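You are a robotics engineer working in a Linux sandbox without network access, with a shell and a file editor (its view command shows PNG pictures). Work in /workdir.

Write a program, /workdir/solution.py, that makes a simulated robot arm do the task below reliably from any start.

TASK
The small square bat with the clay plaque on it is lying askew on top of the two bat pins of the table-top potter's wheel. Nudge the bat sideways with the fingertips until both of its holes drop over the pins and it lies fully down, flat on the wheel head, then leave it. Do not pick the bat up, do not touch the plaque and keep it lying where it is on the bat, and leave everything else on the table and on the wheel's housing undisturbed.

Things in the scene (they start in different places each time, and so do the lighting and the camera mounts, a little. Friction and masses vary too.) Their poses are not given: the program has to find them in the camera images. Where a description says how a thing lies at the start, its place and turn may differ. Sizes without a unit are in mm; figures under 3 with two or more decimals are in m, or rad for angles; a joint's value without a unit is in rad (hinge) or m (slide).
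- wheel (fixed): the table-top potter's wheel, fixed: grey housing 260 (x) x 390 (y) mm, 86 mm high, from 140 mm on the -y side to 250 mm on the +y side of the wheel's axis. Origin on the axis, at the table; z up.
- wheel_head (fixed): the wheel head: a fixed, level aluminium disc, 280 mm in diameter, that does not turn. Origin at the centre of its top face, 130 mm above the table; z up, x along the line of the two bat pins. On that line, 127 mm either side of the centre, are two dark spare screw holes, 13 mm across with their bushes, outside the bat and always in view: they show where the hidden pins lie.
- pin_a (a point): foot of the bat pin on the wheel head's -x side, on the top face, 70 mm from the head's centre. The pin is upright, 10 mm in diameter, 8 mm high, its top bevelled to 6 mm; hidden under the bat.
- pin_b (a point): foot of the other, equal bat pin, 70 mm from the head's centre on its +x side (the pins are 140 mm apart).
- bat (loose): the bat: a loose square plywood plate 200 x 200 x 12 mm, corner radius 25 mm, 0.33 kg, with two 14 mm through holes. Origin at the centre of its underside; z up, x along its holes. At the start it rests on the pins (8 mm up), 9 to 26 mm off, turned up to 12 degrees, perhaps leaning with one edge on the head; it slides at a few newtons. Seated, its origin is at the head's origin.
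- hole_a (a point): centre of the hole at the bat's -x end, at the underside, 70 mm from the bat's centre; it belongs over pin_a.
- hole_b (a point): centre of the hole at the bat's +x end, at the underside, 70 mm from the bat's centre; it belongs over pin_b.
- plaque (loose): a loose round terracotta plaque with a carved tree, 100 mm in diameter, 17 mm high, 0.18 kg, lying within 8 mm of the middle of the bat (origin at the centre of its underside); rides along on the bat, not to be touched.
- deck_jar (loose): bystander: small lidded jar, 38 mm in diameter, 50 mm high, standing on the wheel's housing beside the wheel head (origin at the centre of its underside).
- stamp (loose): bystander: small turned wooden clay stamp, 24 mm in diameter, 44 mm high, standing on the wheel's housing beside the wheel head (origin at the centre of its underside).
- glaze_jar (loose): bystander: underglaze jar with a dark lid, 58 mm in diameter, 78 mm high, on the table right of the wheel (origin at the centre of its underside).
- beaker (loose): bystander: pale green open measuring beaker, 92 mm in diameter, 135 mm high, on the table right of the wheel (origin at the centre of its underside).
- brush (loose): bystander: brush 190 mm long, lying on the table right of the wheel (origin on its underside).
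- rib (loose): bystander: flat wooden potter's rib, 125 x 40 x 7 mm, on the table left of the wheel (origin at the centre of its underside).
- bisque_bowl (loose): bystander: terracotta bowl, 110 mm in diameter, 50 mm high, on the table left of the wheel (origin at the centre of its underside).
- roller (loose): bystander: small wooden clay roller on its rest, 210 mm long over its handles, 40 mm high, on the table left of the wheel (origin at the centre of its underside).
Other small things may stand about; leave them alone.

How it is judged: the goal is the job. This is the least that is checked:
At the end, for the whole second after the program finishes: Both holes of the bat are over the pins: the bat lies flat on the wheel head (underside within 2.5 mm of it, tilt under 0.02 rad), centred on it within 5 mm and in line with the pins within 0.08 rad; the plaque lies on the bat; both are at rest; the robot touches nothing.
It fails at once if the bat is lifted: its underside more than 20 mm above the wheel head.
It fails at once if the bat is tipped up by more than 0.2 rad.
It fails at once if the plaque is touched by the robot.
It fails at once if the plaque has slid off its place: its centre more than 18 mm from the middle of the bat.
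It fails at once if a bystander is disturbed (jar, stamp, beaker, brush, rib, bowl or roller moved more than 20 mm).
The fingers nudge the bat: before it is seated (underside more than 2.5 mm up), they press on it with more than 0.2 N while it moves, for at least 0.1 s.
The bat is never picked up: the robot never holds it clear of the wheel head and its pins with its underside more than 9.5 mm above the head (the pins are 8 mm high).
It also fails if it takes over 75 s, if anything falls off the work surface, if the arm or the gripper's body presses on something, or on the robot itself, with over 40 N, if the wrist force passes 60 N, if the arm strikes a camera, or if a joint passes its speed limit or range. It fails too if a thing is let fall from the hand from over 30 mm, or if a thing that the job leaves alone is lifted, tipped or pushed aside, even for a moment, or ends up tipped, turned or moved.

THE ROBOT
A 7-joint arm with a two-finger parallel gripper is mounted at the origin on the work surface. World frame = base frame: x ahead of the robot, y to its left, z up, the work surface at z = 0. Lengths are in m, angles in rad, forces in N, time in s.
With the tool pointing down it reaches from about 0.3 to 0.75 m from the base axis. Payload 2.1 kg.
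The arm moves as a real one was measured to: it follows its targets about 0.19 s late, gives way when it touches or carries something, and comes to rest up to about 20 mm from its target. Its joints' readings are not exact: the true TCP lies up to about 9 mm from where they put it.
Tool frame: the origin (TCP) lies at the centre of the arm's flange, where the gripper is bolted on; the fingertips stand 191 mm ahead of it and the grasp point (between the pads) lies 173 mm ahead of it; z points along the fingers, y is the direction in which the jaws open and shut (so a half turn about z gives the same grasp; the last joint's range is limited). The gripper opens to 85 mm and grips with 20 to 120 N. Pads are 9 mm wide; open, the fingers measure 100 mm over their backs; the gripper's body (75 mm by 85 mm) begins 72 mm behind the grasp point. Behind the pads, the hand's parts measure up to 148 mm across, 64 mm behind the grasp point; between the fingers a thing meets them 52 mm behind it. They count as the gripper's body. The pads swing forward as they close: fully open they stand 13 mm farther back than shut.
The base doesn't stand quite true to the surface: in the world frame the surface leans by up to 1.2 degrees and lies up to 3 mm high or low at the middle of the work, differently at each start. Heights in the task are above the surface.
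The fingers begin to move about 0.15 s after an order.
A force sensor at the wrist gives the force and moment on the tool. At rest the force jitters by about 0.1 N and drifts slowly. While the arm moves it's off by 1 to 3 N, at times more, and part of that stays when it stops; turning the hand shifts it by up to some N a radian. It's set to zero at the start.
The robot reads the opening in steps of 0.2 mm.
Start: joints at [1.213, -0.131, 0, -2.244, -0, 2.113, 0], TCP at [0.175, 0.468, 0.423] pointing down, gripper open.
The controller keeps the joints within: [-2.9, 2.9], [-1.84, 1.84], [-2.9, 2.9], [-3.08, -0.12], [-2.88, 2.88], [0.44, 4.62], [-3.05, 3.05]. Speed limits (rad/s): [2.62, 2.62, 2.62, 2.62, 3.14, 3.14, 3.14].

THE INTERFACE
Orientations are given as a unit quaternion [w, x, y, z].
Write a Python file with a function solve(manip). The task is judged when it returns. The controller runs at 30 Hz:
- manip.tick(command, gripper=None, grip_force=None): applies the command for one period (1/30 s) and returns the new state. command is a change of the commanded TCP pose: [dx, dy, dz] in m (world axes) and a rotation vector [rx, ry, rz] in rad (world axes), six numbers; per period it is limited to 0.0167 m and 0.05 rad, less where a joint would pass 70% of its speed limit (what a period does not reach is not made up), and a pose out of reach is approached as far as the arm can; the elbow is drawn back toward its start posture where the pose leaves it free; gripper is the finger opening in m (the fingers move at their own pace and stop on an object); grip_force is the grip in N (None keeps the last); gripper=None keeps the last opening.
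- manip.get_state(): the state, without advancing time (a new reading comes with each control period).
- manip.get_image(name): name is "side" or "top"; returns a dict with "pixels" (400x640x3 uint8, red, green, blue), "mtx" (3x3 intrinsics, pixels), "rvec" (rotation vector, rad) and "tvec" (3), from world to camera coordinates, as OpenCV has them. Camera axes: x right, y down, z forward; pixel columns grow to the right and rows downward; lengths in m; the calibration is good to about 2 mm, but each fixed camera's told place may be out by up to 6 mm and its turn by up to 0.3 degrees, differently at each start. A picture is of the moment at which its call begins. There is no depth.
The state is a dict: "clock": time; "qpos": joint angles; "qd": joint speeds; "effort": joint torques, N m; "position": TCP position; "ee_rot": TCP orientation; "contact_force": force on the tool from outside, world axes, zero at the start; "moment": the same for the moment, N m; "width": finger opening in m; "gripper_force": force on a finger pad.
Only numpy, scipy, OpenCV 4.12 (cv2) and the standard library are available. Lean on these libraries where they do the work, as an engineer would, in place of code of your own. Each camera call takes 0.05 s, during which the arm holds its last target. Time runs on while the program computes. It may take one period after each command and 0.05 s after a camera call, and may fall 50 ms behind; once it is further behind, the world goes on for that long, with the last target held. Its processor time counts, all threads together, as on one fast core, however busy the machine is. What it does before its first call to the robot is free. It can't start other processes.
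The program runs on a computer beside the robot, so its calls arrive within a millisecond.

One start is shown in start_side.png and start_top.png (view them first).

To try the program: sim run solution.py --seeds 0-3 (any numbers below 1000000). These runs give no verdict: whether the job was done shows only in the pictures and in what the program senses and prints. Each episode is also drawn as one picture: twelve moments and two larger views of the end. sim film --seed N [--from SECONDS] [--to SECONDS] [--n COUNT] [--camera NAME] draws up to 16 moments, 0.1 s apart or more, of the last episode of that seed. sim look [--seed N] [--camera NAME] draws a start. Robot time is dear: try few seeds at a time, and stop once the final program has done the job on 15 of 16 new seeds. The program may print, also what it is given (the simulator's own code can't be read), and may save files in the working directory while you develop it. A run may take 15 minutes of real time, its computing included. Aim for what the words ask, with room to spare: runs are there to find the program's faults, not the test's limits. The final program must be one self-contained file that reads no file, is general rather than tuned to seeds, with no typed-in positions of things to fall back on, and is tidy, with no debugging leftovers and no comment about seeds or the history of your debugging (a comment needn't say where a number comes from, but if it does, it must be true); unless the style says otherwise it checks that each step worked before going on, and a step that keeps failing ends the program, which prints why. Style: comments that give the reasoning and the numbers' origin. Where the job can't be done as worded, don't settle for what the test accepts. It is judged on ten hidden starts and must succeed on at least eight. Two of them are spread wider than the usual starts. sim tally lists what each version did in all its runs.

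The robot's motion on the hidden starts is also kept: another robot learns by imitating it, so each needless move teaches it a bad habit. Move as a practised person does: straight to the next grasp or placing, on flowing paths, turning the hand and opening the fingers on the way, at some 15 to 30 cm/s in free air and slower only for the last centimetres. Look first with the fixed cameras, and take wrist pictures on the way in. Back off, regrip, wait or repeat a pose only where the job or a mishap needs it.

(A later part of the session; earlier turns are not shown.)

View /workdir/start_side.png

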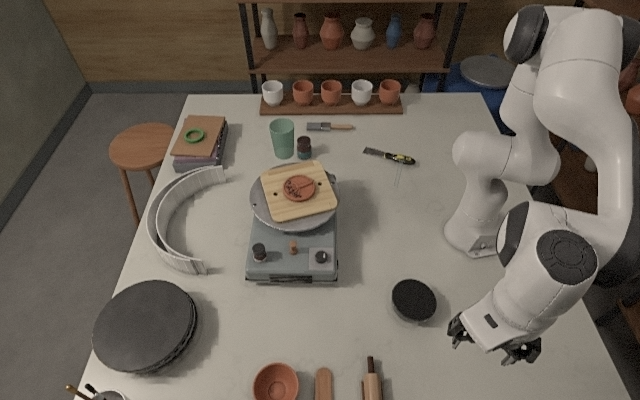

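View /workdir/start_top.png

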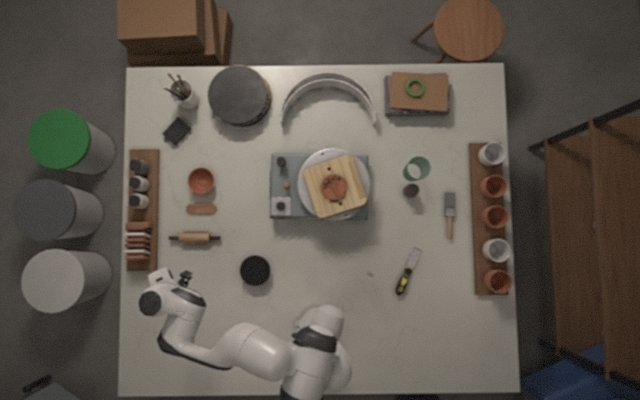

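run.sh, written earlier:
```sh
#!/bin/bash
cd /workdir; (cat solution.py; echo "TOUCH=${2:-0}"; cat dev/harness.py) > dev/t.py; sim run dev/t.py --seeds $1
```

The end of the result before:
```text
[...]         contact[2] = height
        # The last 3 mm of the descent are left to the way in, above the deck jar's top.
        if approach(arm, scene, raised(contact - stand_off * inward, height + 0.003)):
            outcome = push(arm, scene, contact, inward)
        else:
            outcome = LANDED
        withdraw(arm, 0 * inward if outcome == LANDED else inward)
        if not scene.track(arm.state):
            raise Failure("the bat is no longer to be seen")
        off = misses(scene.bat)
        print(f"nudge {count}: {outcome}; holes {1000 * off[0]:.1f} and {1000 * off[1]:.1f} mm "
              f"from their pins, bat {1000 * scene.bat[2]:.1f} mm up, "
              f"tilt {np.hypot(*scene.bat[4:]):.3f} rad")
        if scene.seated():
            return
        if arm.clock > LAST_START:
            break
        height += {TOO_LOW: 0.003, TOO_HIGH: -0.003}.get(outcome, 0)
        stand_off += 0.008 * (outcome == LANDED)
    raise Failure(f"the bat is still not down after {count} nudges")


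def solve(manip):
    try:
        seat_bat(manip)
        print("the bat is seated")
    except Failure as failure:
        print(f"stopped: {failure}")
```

```bash
cd /workdir && cat > dev/mont.py <<'E'
import cv2,glob,numpy as np
ims=[]
for s in range(4000,4016):
    f=sorted(glob.glob(f'pics/film_*_{s}.png'))[-1]
    im=cv2.imread(f)
    c=im[675:1050,600:1200].copy()
    cv2.putText(c,str(s),(5,40),0,0.8,(0,0,255),2)
    ims.append(c)
print(im.shape)
for k in range(2):
    g=ims[8*k:8*k+8]+[np.zeros_like(c)]
    cv2.imwrite(f'dev/m{k}.png',np.vstack([np.hstack(g[3*i:3*i+3]) for i in range(3)]))
E
python3 dev/mont.py
```

View /workdir/dev/m0.png

View /workdir/dev/m1.png

```text
(1125, 1200, 3)
```

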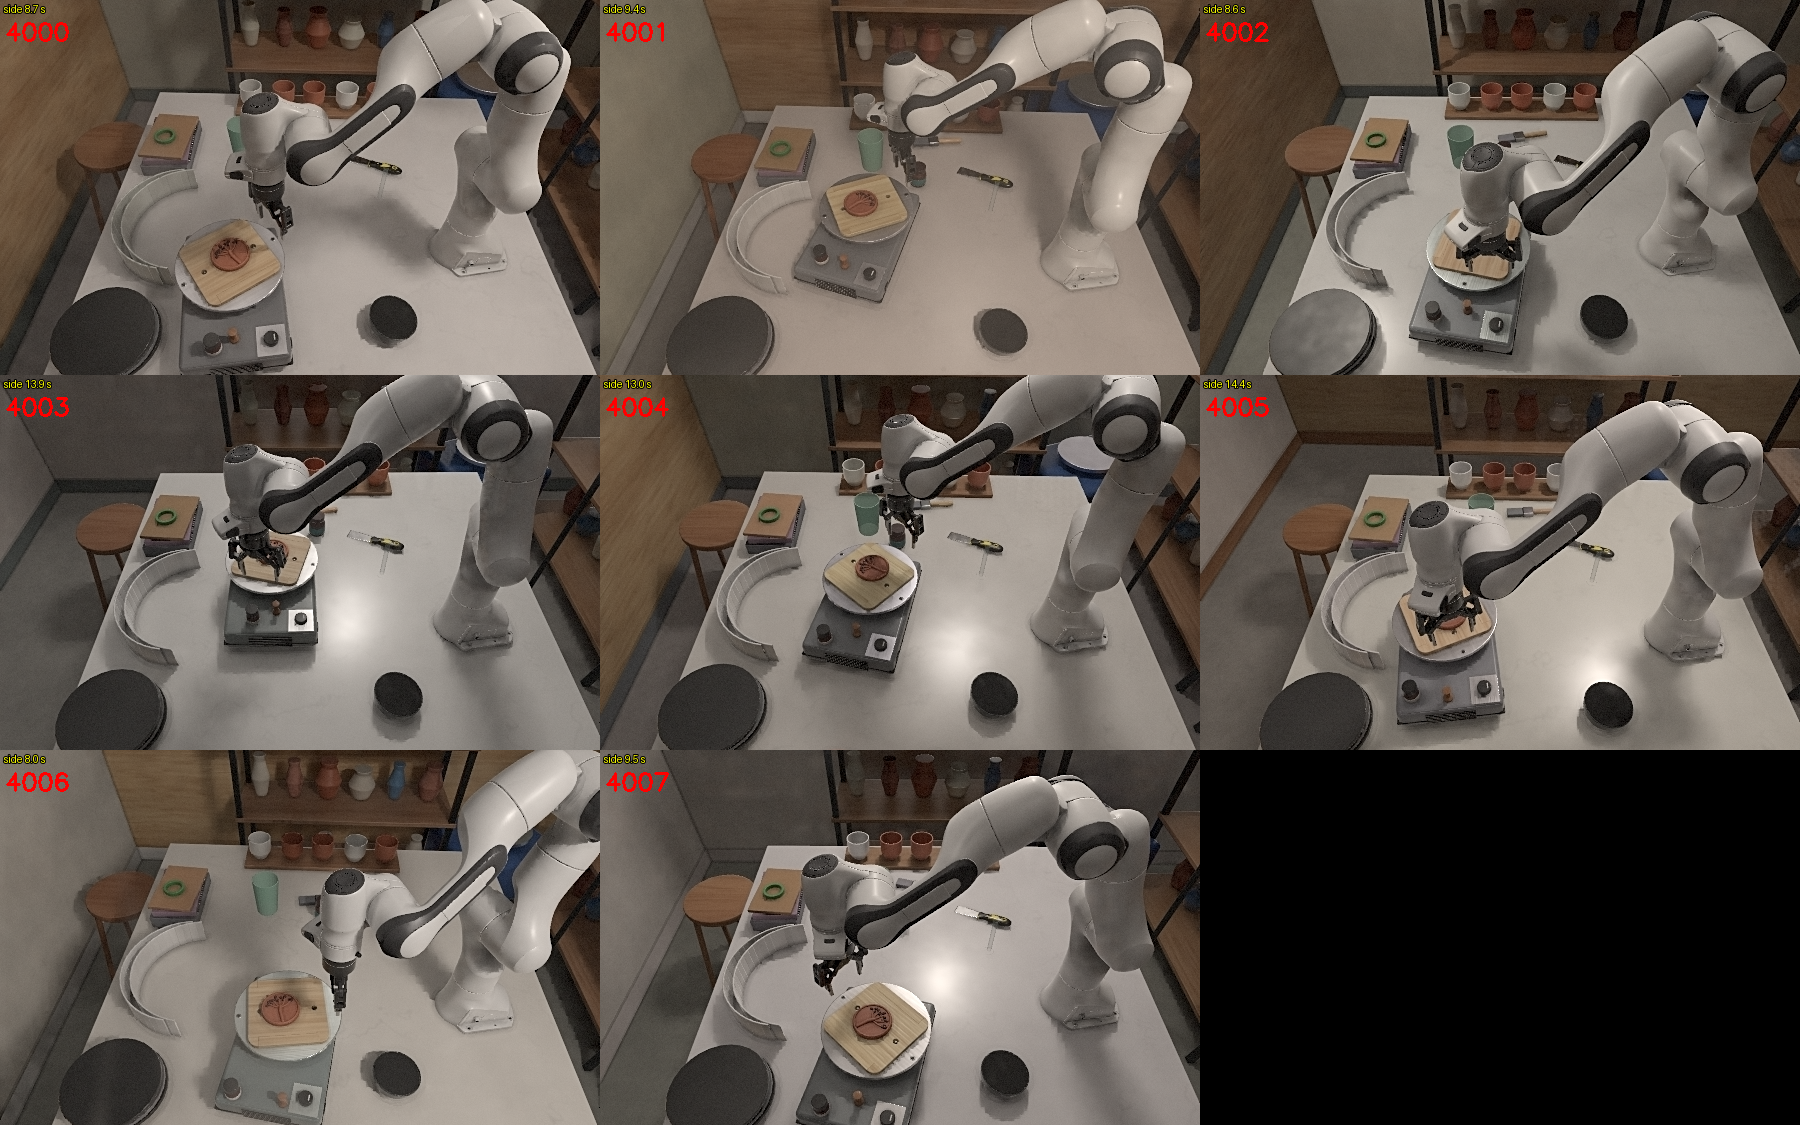

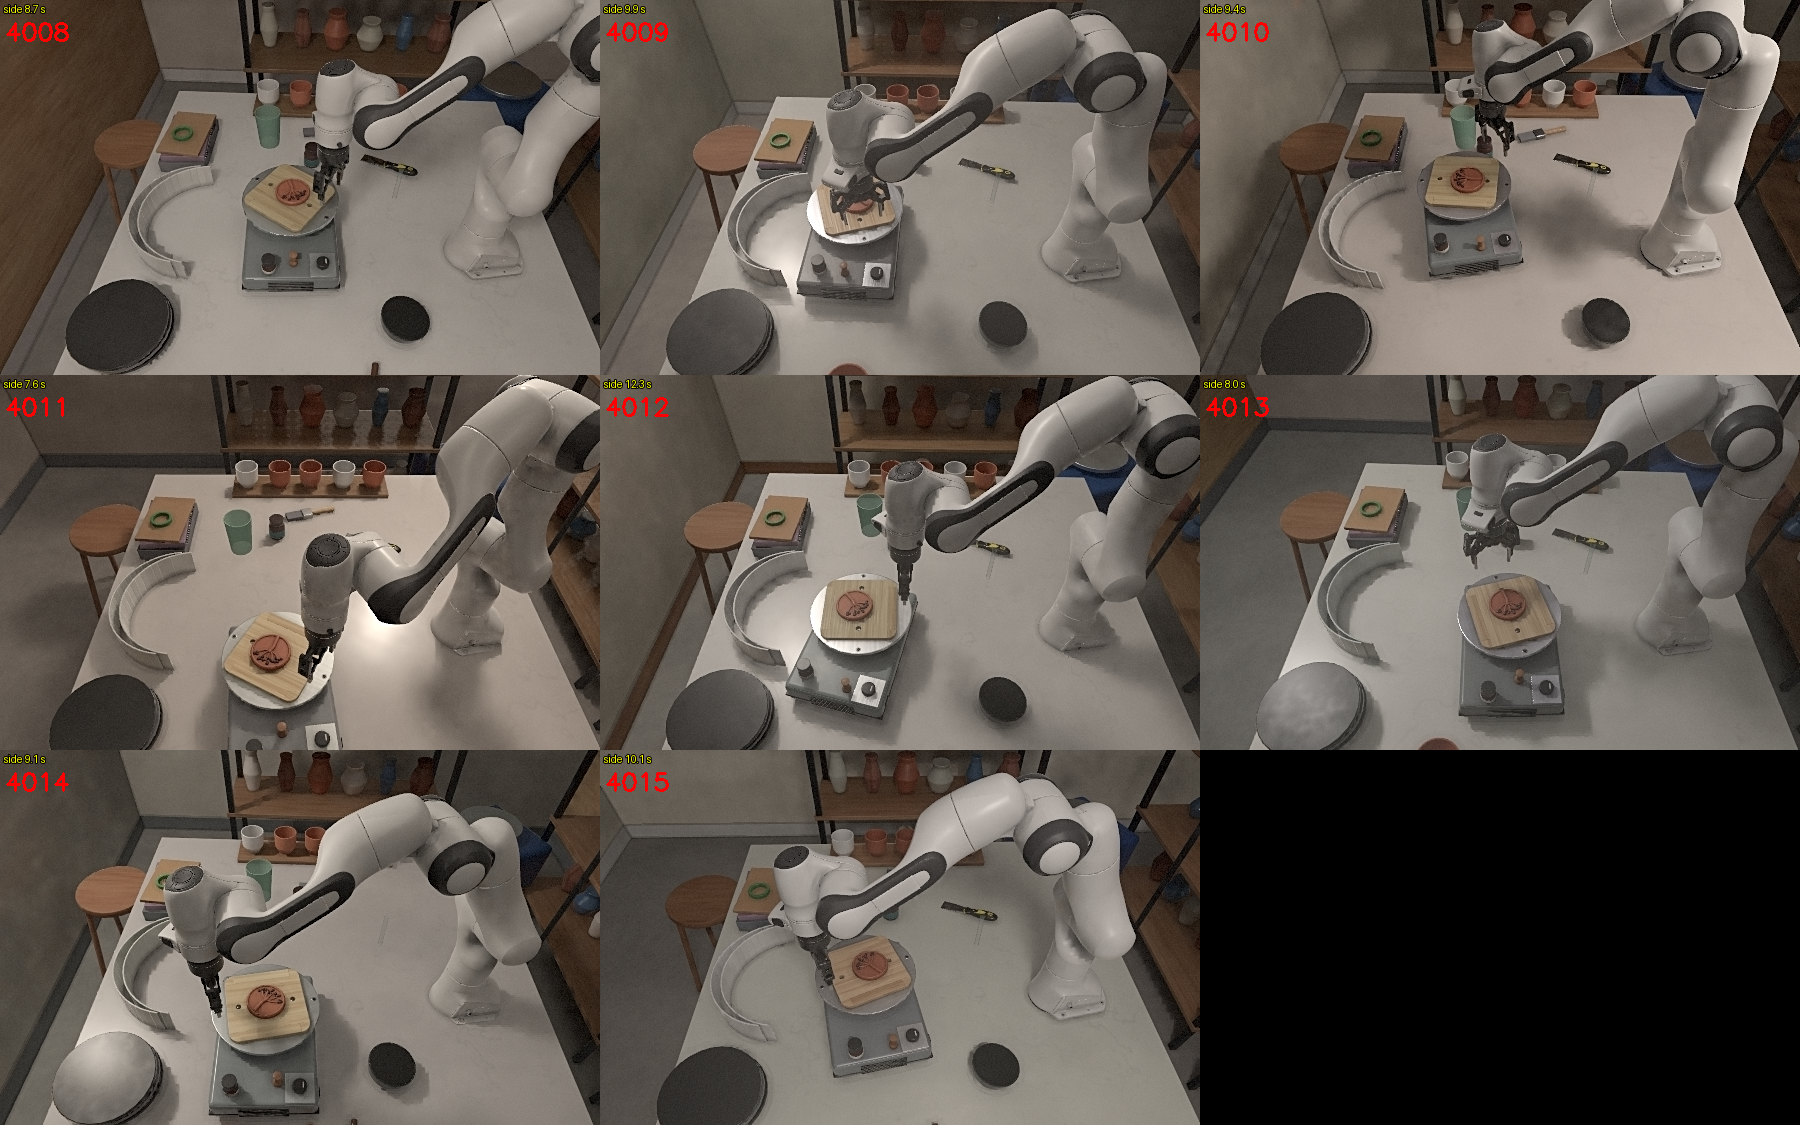

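```bash
cd /workdir && cp solution.py dev/chk.py && cat >> dev/chk.py <<'E'


_keep = {}
_Arm = Arm
class Arm(_Arm):
    def __init__(self, m, s):
        super().__init__(m, s)
        _keep['arm'], _keep['scene'], _keep['home'] = self, s, self.pose.copy()

_solve = solve
def solve(manip):
    _solve(manip)
    arm, scene = _keep['arm'], _keep['scene']
    home = _keep['home'].copy(); home[3:] = arm.pose[3:]
    for _ in arm.follow(Path(arm.pose, [(raised(arm.pose, 0.11), 0.1, 0), (home, 0.2, 0.3)])):
        pass
    r = []
    for i in range(5):
        scene.track(arm.state)
        r.append(scene.bat.copy())
    b = np.mean(r[2:], 0)
    print('clear view: xyz mm', np.round(b[:3] * 1000, 1), 'yaw/across/along', np.round(b[3:], 3), 'misses', np.round(misses(b) * 1000, 1))
E
sim run dev/chk.py --seeds 4002,4003,4005,4007 2>&1 | grep -v drawn
```

```text
seed 4002: ran (11.53 s, 0.17 s of it while the program computed)
  peaks (forces smoothed over 0.04 s; joint_speed as a share of its limit): {'wrist_N': 1.86, 'joint_speed': 0.23}
  printed:
    nudge 1: the bat can't be steered from here; holes 2.2 and 2.3 mm from their pins, bat 3.0 mm up, tilt 0.042 rad
    the bat is seated
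    clear view: xyz mm [-1.4 -2.3  0.1] yaw/across/along [ 0.005  0.019 -0.008] misses [3.  2.4]
seed 4003: ran (18.17 s, 0.13 s of it while the program computed)
  peaks (forces smoothed over 0.04 s; joint_speed as a share of its limit): {'wrist_N': 5.21, 'joint_speed': 0.36}
  printed:
    nudge 1: the bat can't be steered from here; holes 5.2 and 7.4 mm from their pins, bat 6.6 mm up, tilt 0.024 rad
    nudge 2: both holes dropped; holes 1.9 and 1.8 mm from their pins, bat -0.4 mm up, tilt 0.029 rad
    the bat is seated
    clear view: xyz mm [1.6 0.2 1. ] yaw/across/along [-0.018 -0.011 -0.005] misses [2.2 1.9]
seed 4005: ran (22.0 s, 0.13 s of it while the program computed)
  peaks (forces smoothed over 0.04 s; joint_speed as a share of its limit): {'wrist_N': 1.89, 'joint_speed': 0.36}
  printed:
    nudge 1: the bat can't be steered from here; holes 15.2 and 0.4 mm from their pins, bat 5.5 mm up, tilt 0.046 rad
    nudge 2: both holes dropped; holes 2.8 and 2.7 mm from their pins, bat -0.1 mm up, tilt 0.013 rad
    the bat is seated
    clear view: xyz mm [0.8 2.5 0.7] yaw/across/along [-0.    -0.009 -0.007] misses [2.6 2.6]
seed 4007: ran (13.35 s, 0.15 s of it while the program computed)
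  peaks (forces smoothed over 0.04 s; joint_speed as a share of its limit): {'wrist_N': 2.99, 'joint_speed': 0.37}
  printed:
    nudge 1: the bat can't be steered from here; holes 1.7 and 1.1 mm from their pins, bat 2.1 mm up, tilt 0.025 rad
    the bat is seated
    clear view: xyz mm [ 0.4 -0.1  0.5] yaw/across/along [ 0.006 -0.015 -0.013] misses [0.7 0.6]
4 run
```

View /workdir/pics/film_73_4005.png

```bash
cd /workdir && ls pics | grep _4005; cat dev/run.sh; sed -n 1,80p dev/show.py; ls dev
```

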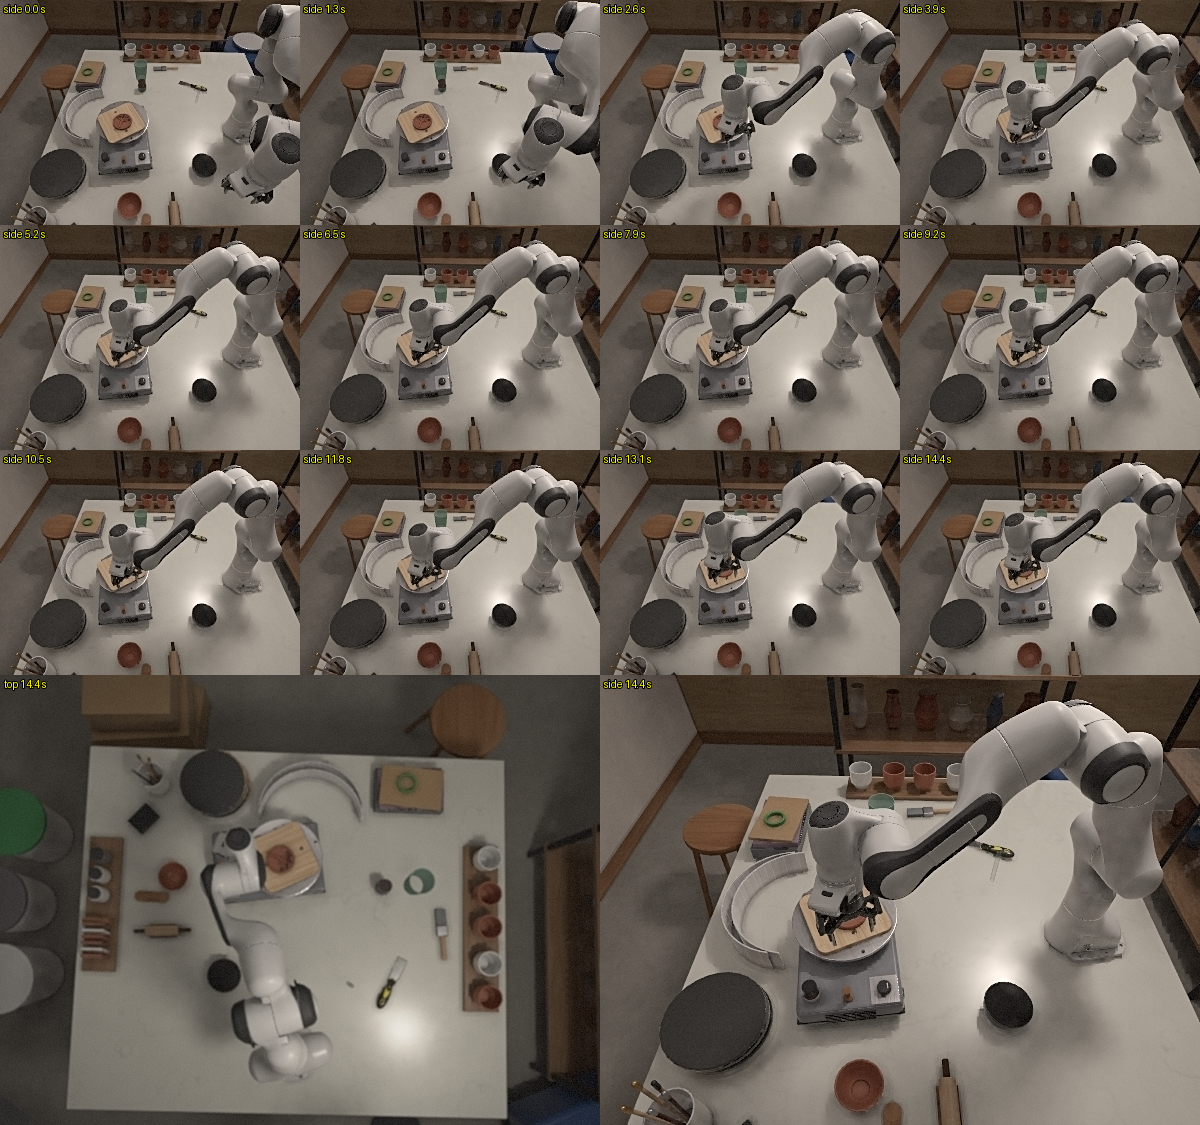

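```text
film_73_4005.png
film_85_4005.png
#!/bin/bash
cd /workdir; (cat solution.py; echo "TOUCH=${2:-0}"; cat dev/harness.py) > dev/t.py; sim run dev/t.py --seeds $1
import sys,pickle;sys.path.insert(0,'.')
from solution import *
np.set_printoptions(precision=1,suppress=True,linewidth=220)
d=pickle.load(open(sys.argv[1],'rb'));T=np.array([l['clock'] for l in d['L']])
for t,b,h,f,r,tag,ct,_ in d['TR']:
    l=d['L'][np.argmin(abs(T-t))];tips=fingertips(h);e,n=nearest_edge(b,tips);c=(np.linalg.norm(holes(b)-PINS,axis=1)<.005)&(heights(b)<.005)
    m,pv,sh,sw=[a[0] for a in best_moves(b,tips[None],c)]
    print('%.2f'%t,tag[:4],'holes',((holes(b)-PINS)*1e3).ravel(),'h',heights(b)*1e3,'tx%4.0f'%(b[4]*1e3),'hand',h[:4]*1e3,'err',(h-l['pose'])[:3]*1e3,'gap',(np.sum((tips-e)*n,1)-TIP_R)*1e3,'F',f,'m%.2f'%m,'ab'[int(pv[0]>0)],'sw%.0f'%(sw*1e3),'%.0fms'%(ct*1e3))
a1.py
a2.py
a3.py
a4.py
armsim.py
armtest.py
cap.py
capfit.py
chk.py
cmp.py
e1.py
e2.py
harness.py
id.py
kin.py
m0.png
m1.png
mont.py
plan.py
plaque.py
plaque2.py
plot.py
psim.py
replay.py
run.sh
screen.py
show.py
solution_v12.py
t.py
ticks.py
tilt.py
tune.py
v1.py
v2.py
v3.py
vision.py
```

```bash
cd /workdir && python3 - <<'E'
import cv2,numpy as np
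a=cv2.imread('pics/film_73_4005.png');b=cv2.imread('pics/film_85_4005.png')
def z(im,x,y): return cv2.resize(im[y:y+110,x:x+130],None,fx=5,fy=5,interpolation=cv2.INTER_CUBIC)
def yel(im):
    f=im.astype(np.float32);return cv2.GaussianBlur(0.5*f[...,2]+0.5*f[...,1]-f[...,0],(0,0),3)
rows=[]
for x,y in((215,800),(780,870)):
    A,B=z(a,x,y),z(b,x,y)
    Y=yel(B);lvl=(np.percentile(Y,85)+np.percentile(Y,30))/2
    c=max(cv2.findContours((Y>lvl).astype(np.uint8),cv2.RETR_EXTERNAL,cv2.CHAIN_APPROX_NONE)[0],key=cv2.contourArea)
    C=A.copy();cv2.drawContours(C,[c],-1,(255,0,0),1);D=B.copy();cv2.drawContours(D,[c],-1,(255,0,0),1)
    rows.append(np.hstack([C,D]))
cv2.imwrite('dev/c4005.png',np.vstack(rows))
E
```

View /workdir/dev/c4005.png

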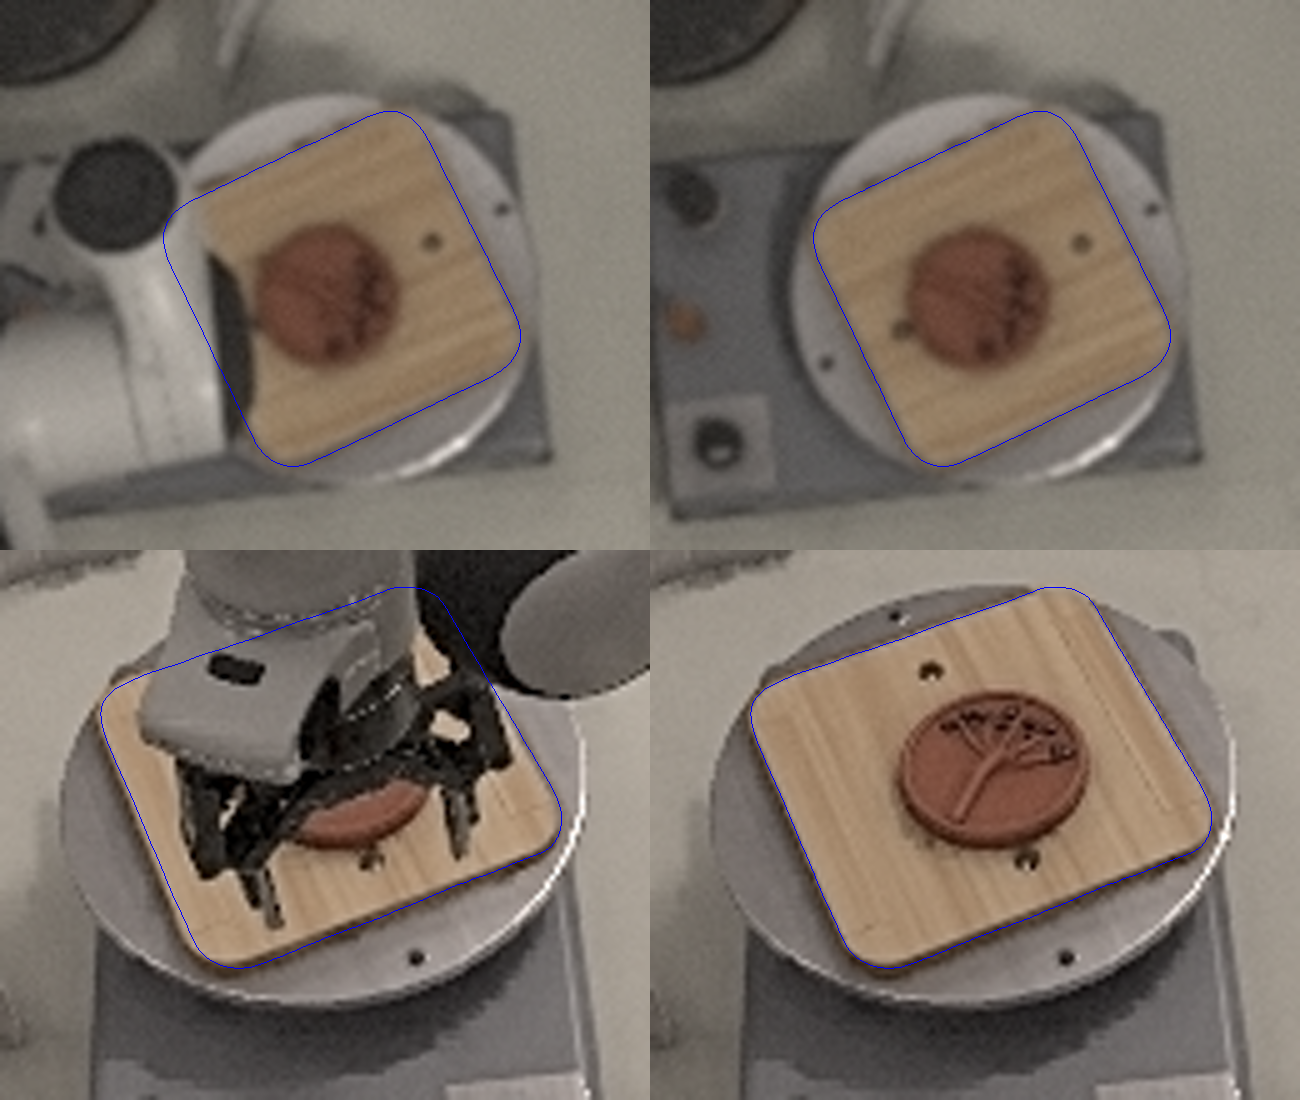

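```bash
cd /workdir && md5sum solution.py && sim tally solution.py | tail -3
```

```text
e6232774ac80ef8fd1342657b5b7ef12  solution.py
version 15, dev/t.py: 5 runs, on seeds 3001-3003,3005-3006; peak wrist force 10 N, highest fall 1 mm, largest shift of a thing to be left alone 0 mm
version 16, solution.py as it stands: 19 runs, on seeds 3002,3005-3006,4000-4015; peak wrist force 10 N, highest fall 2 mm, largest shift of a thing to be left alone 0 mm
version 17, dev/chk.py: 4 runs, on seeds 4002-4003,4005,4007; peak wrist force 5 N, highest fall 1 mm, largest shift of a thing to be left alone 0 mm
```

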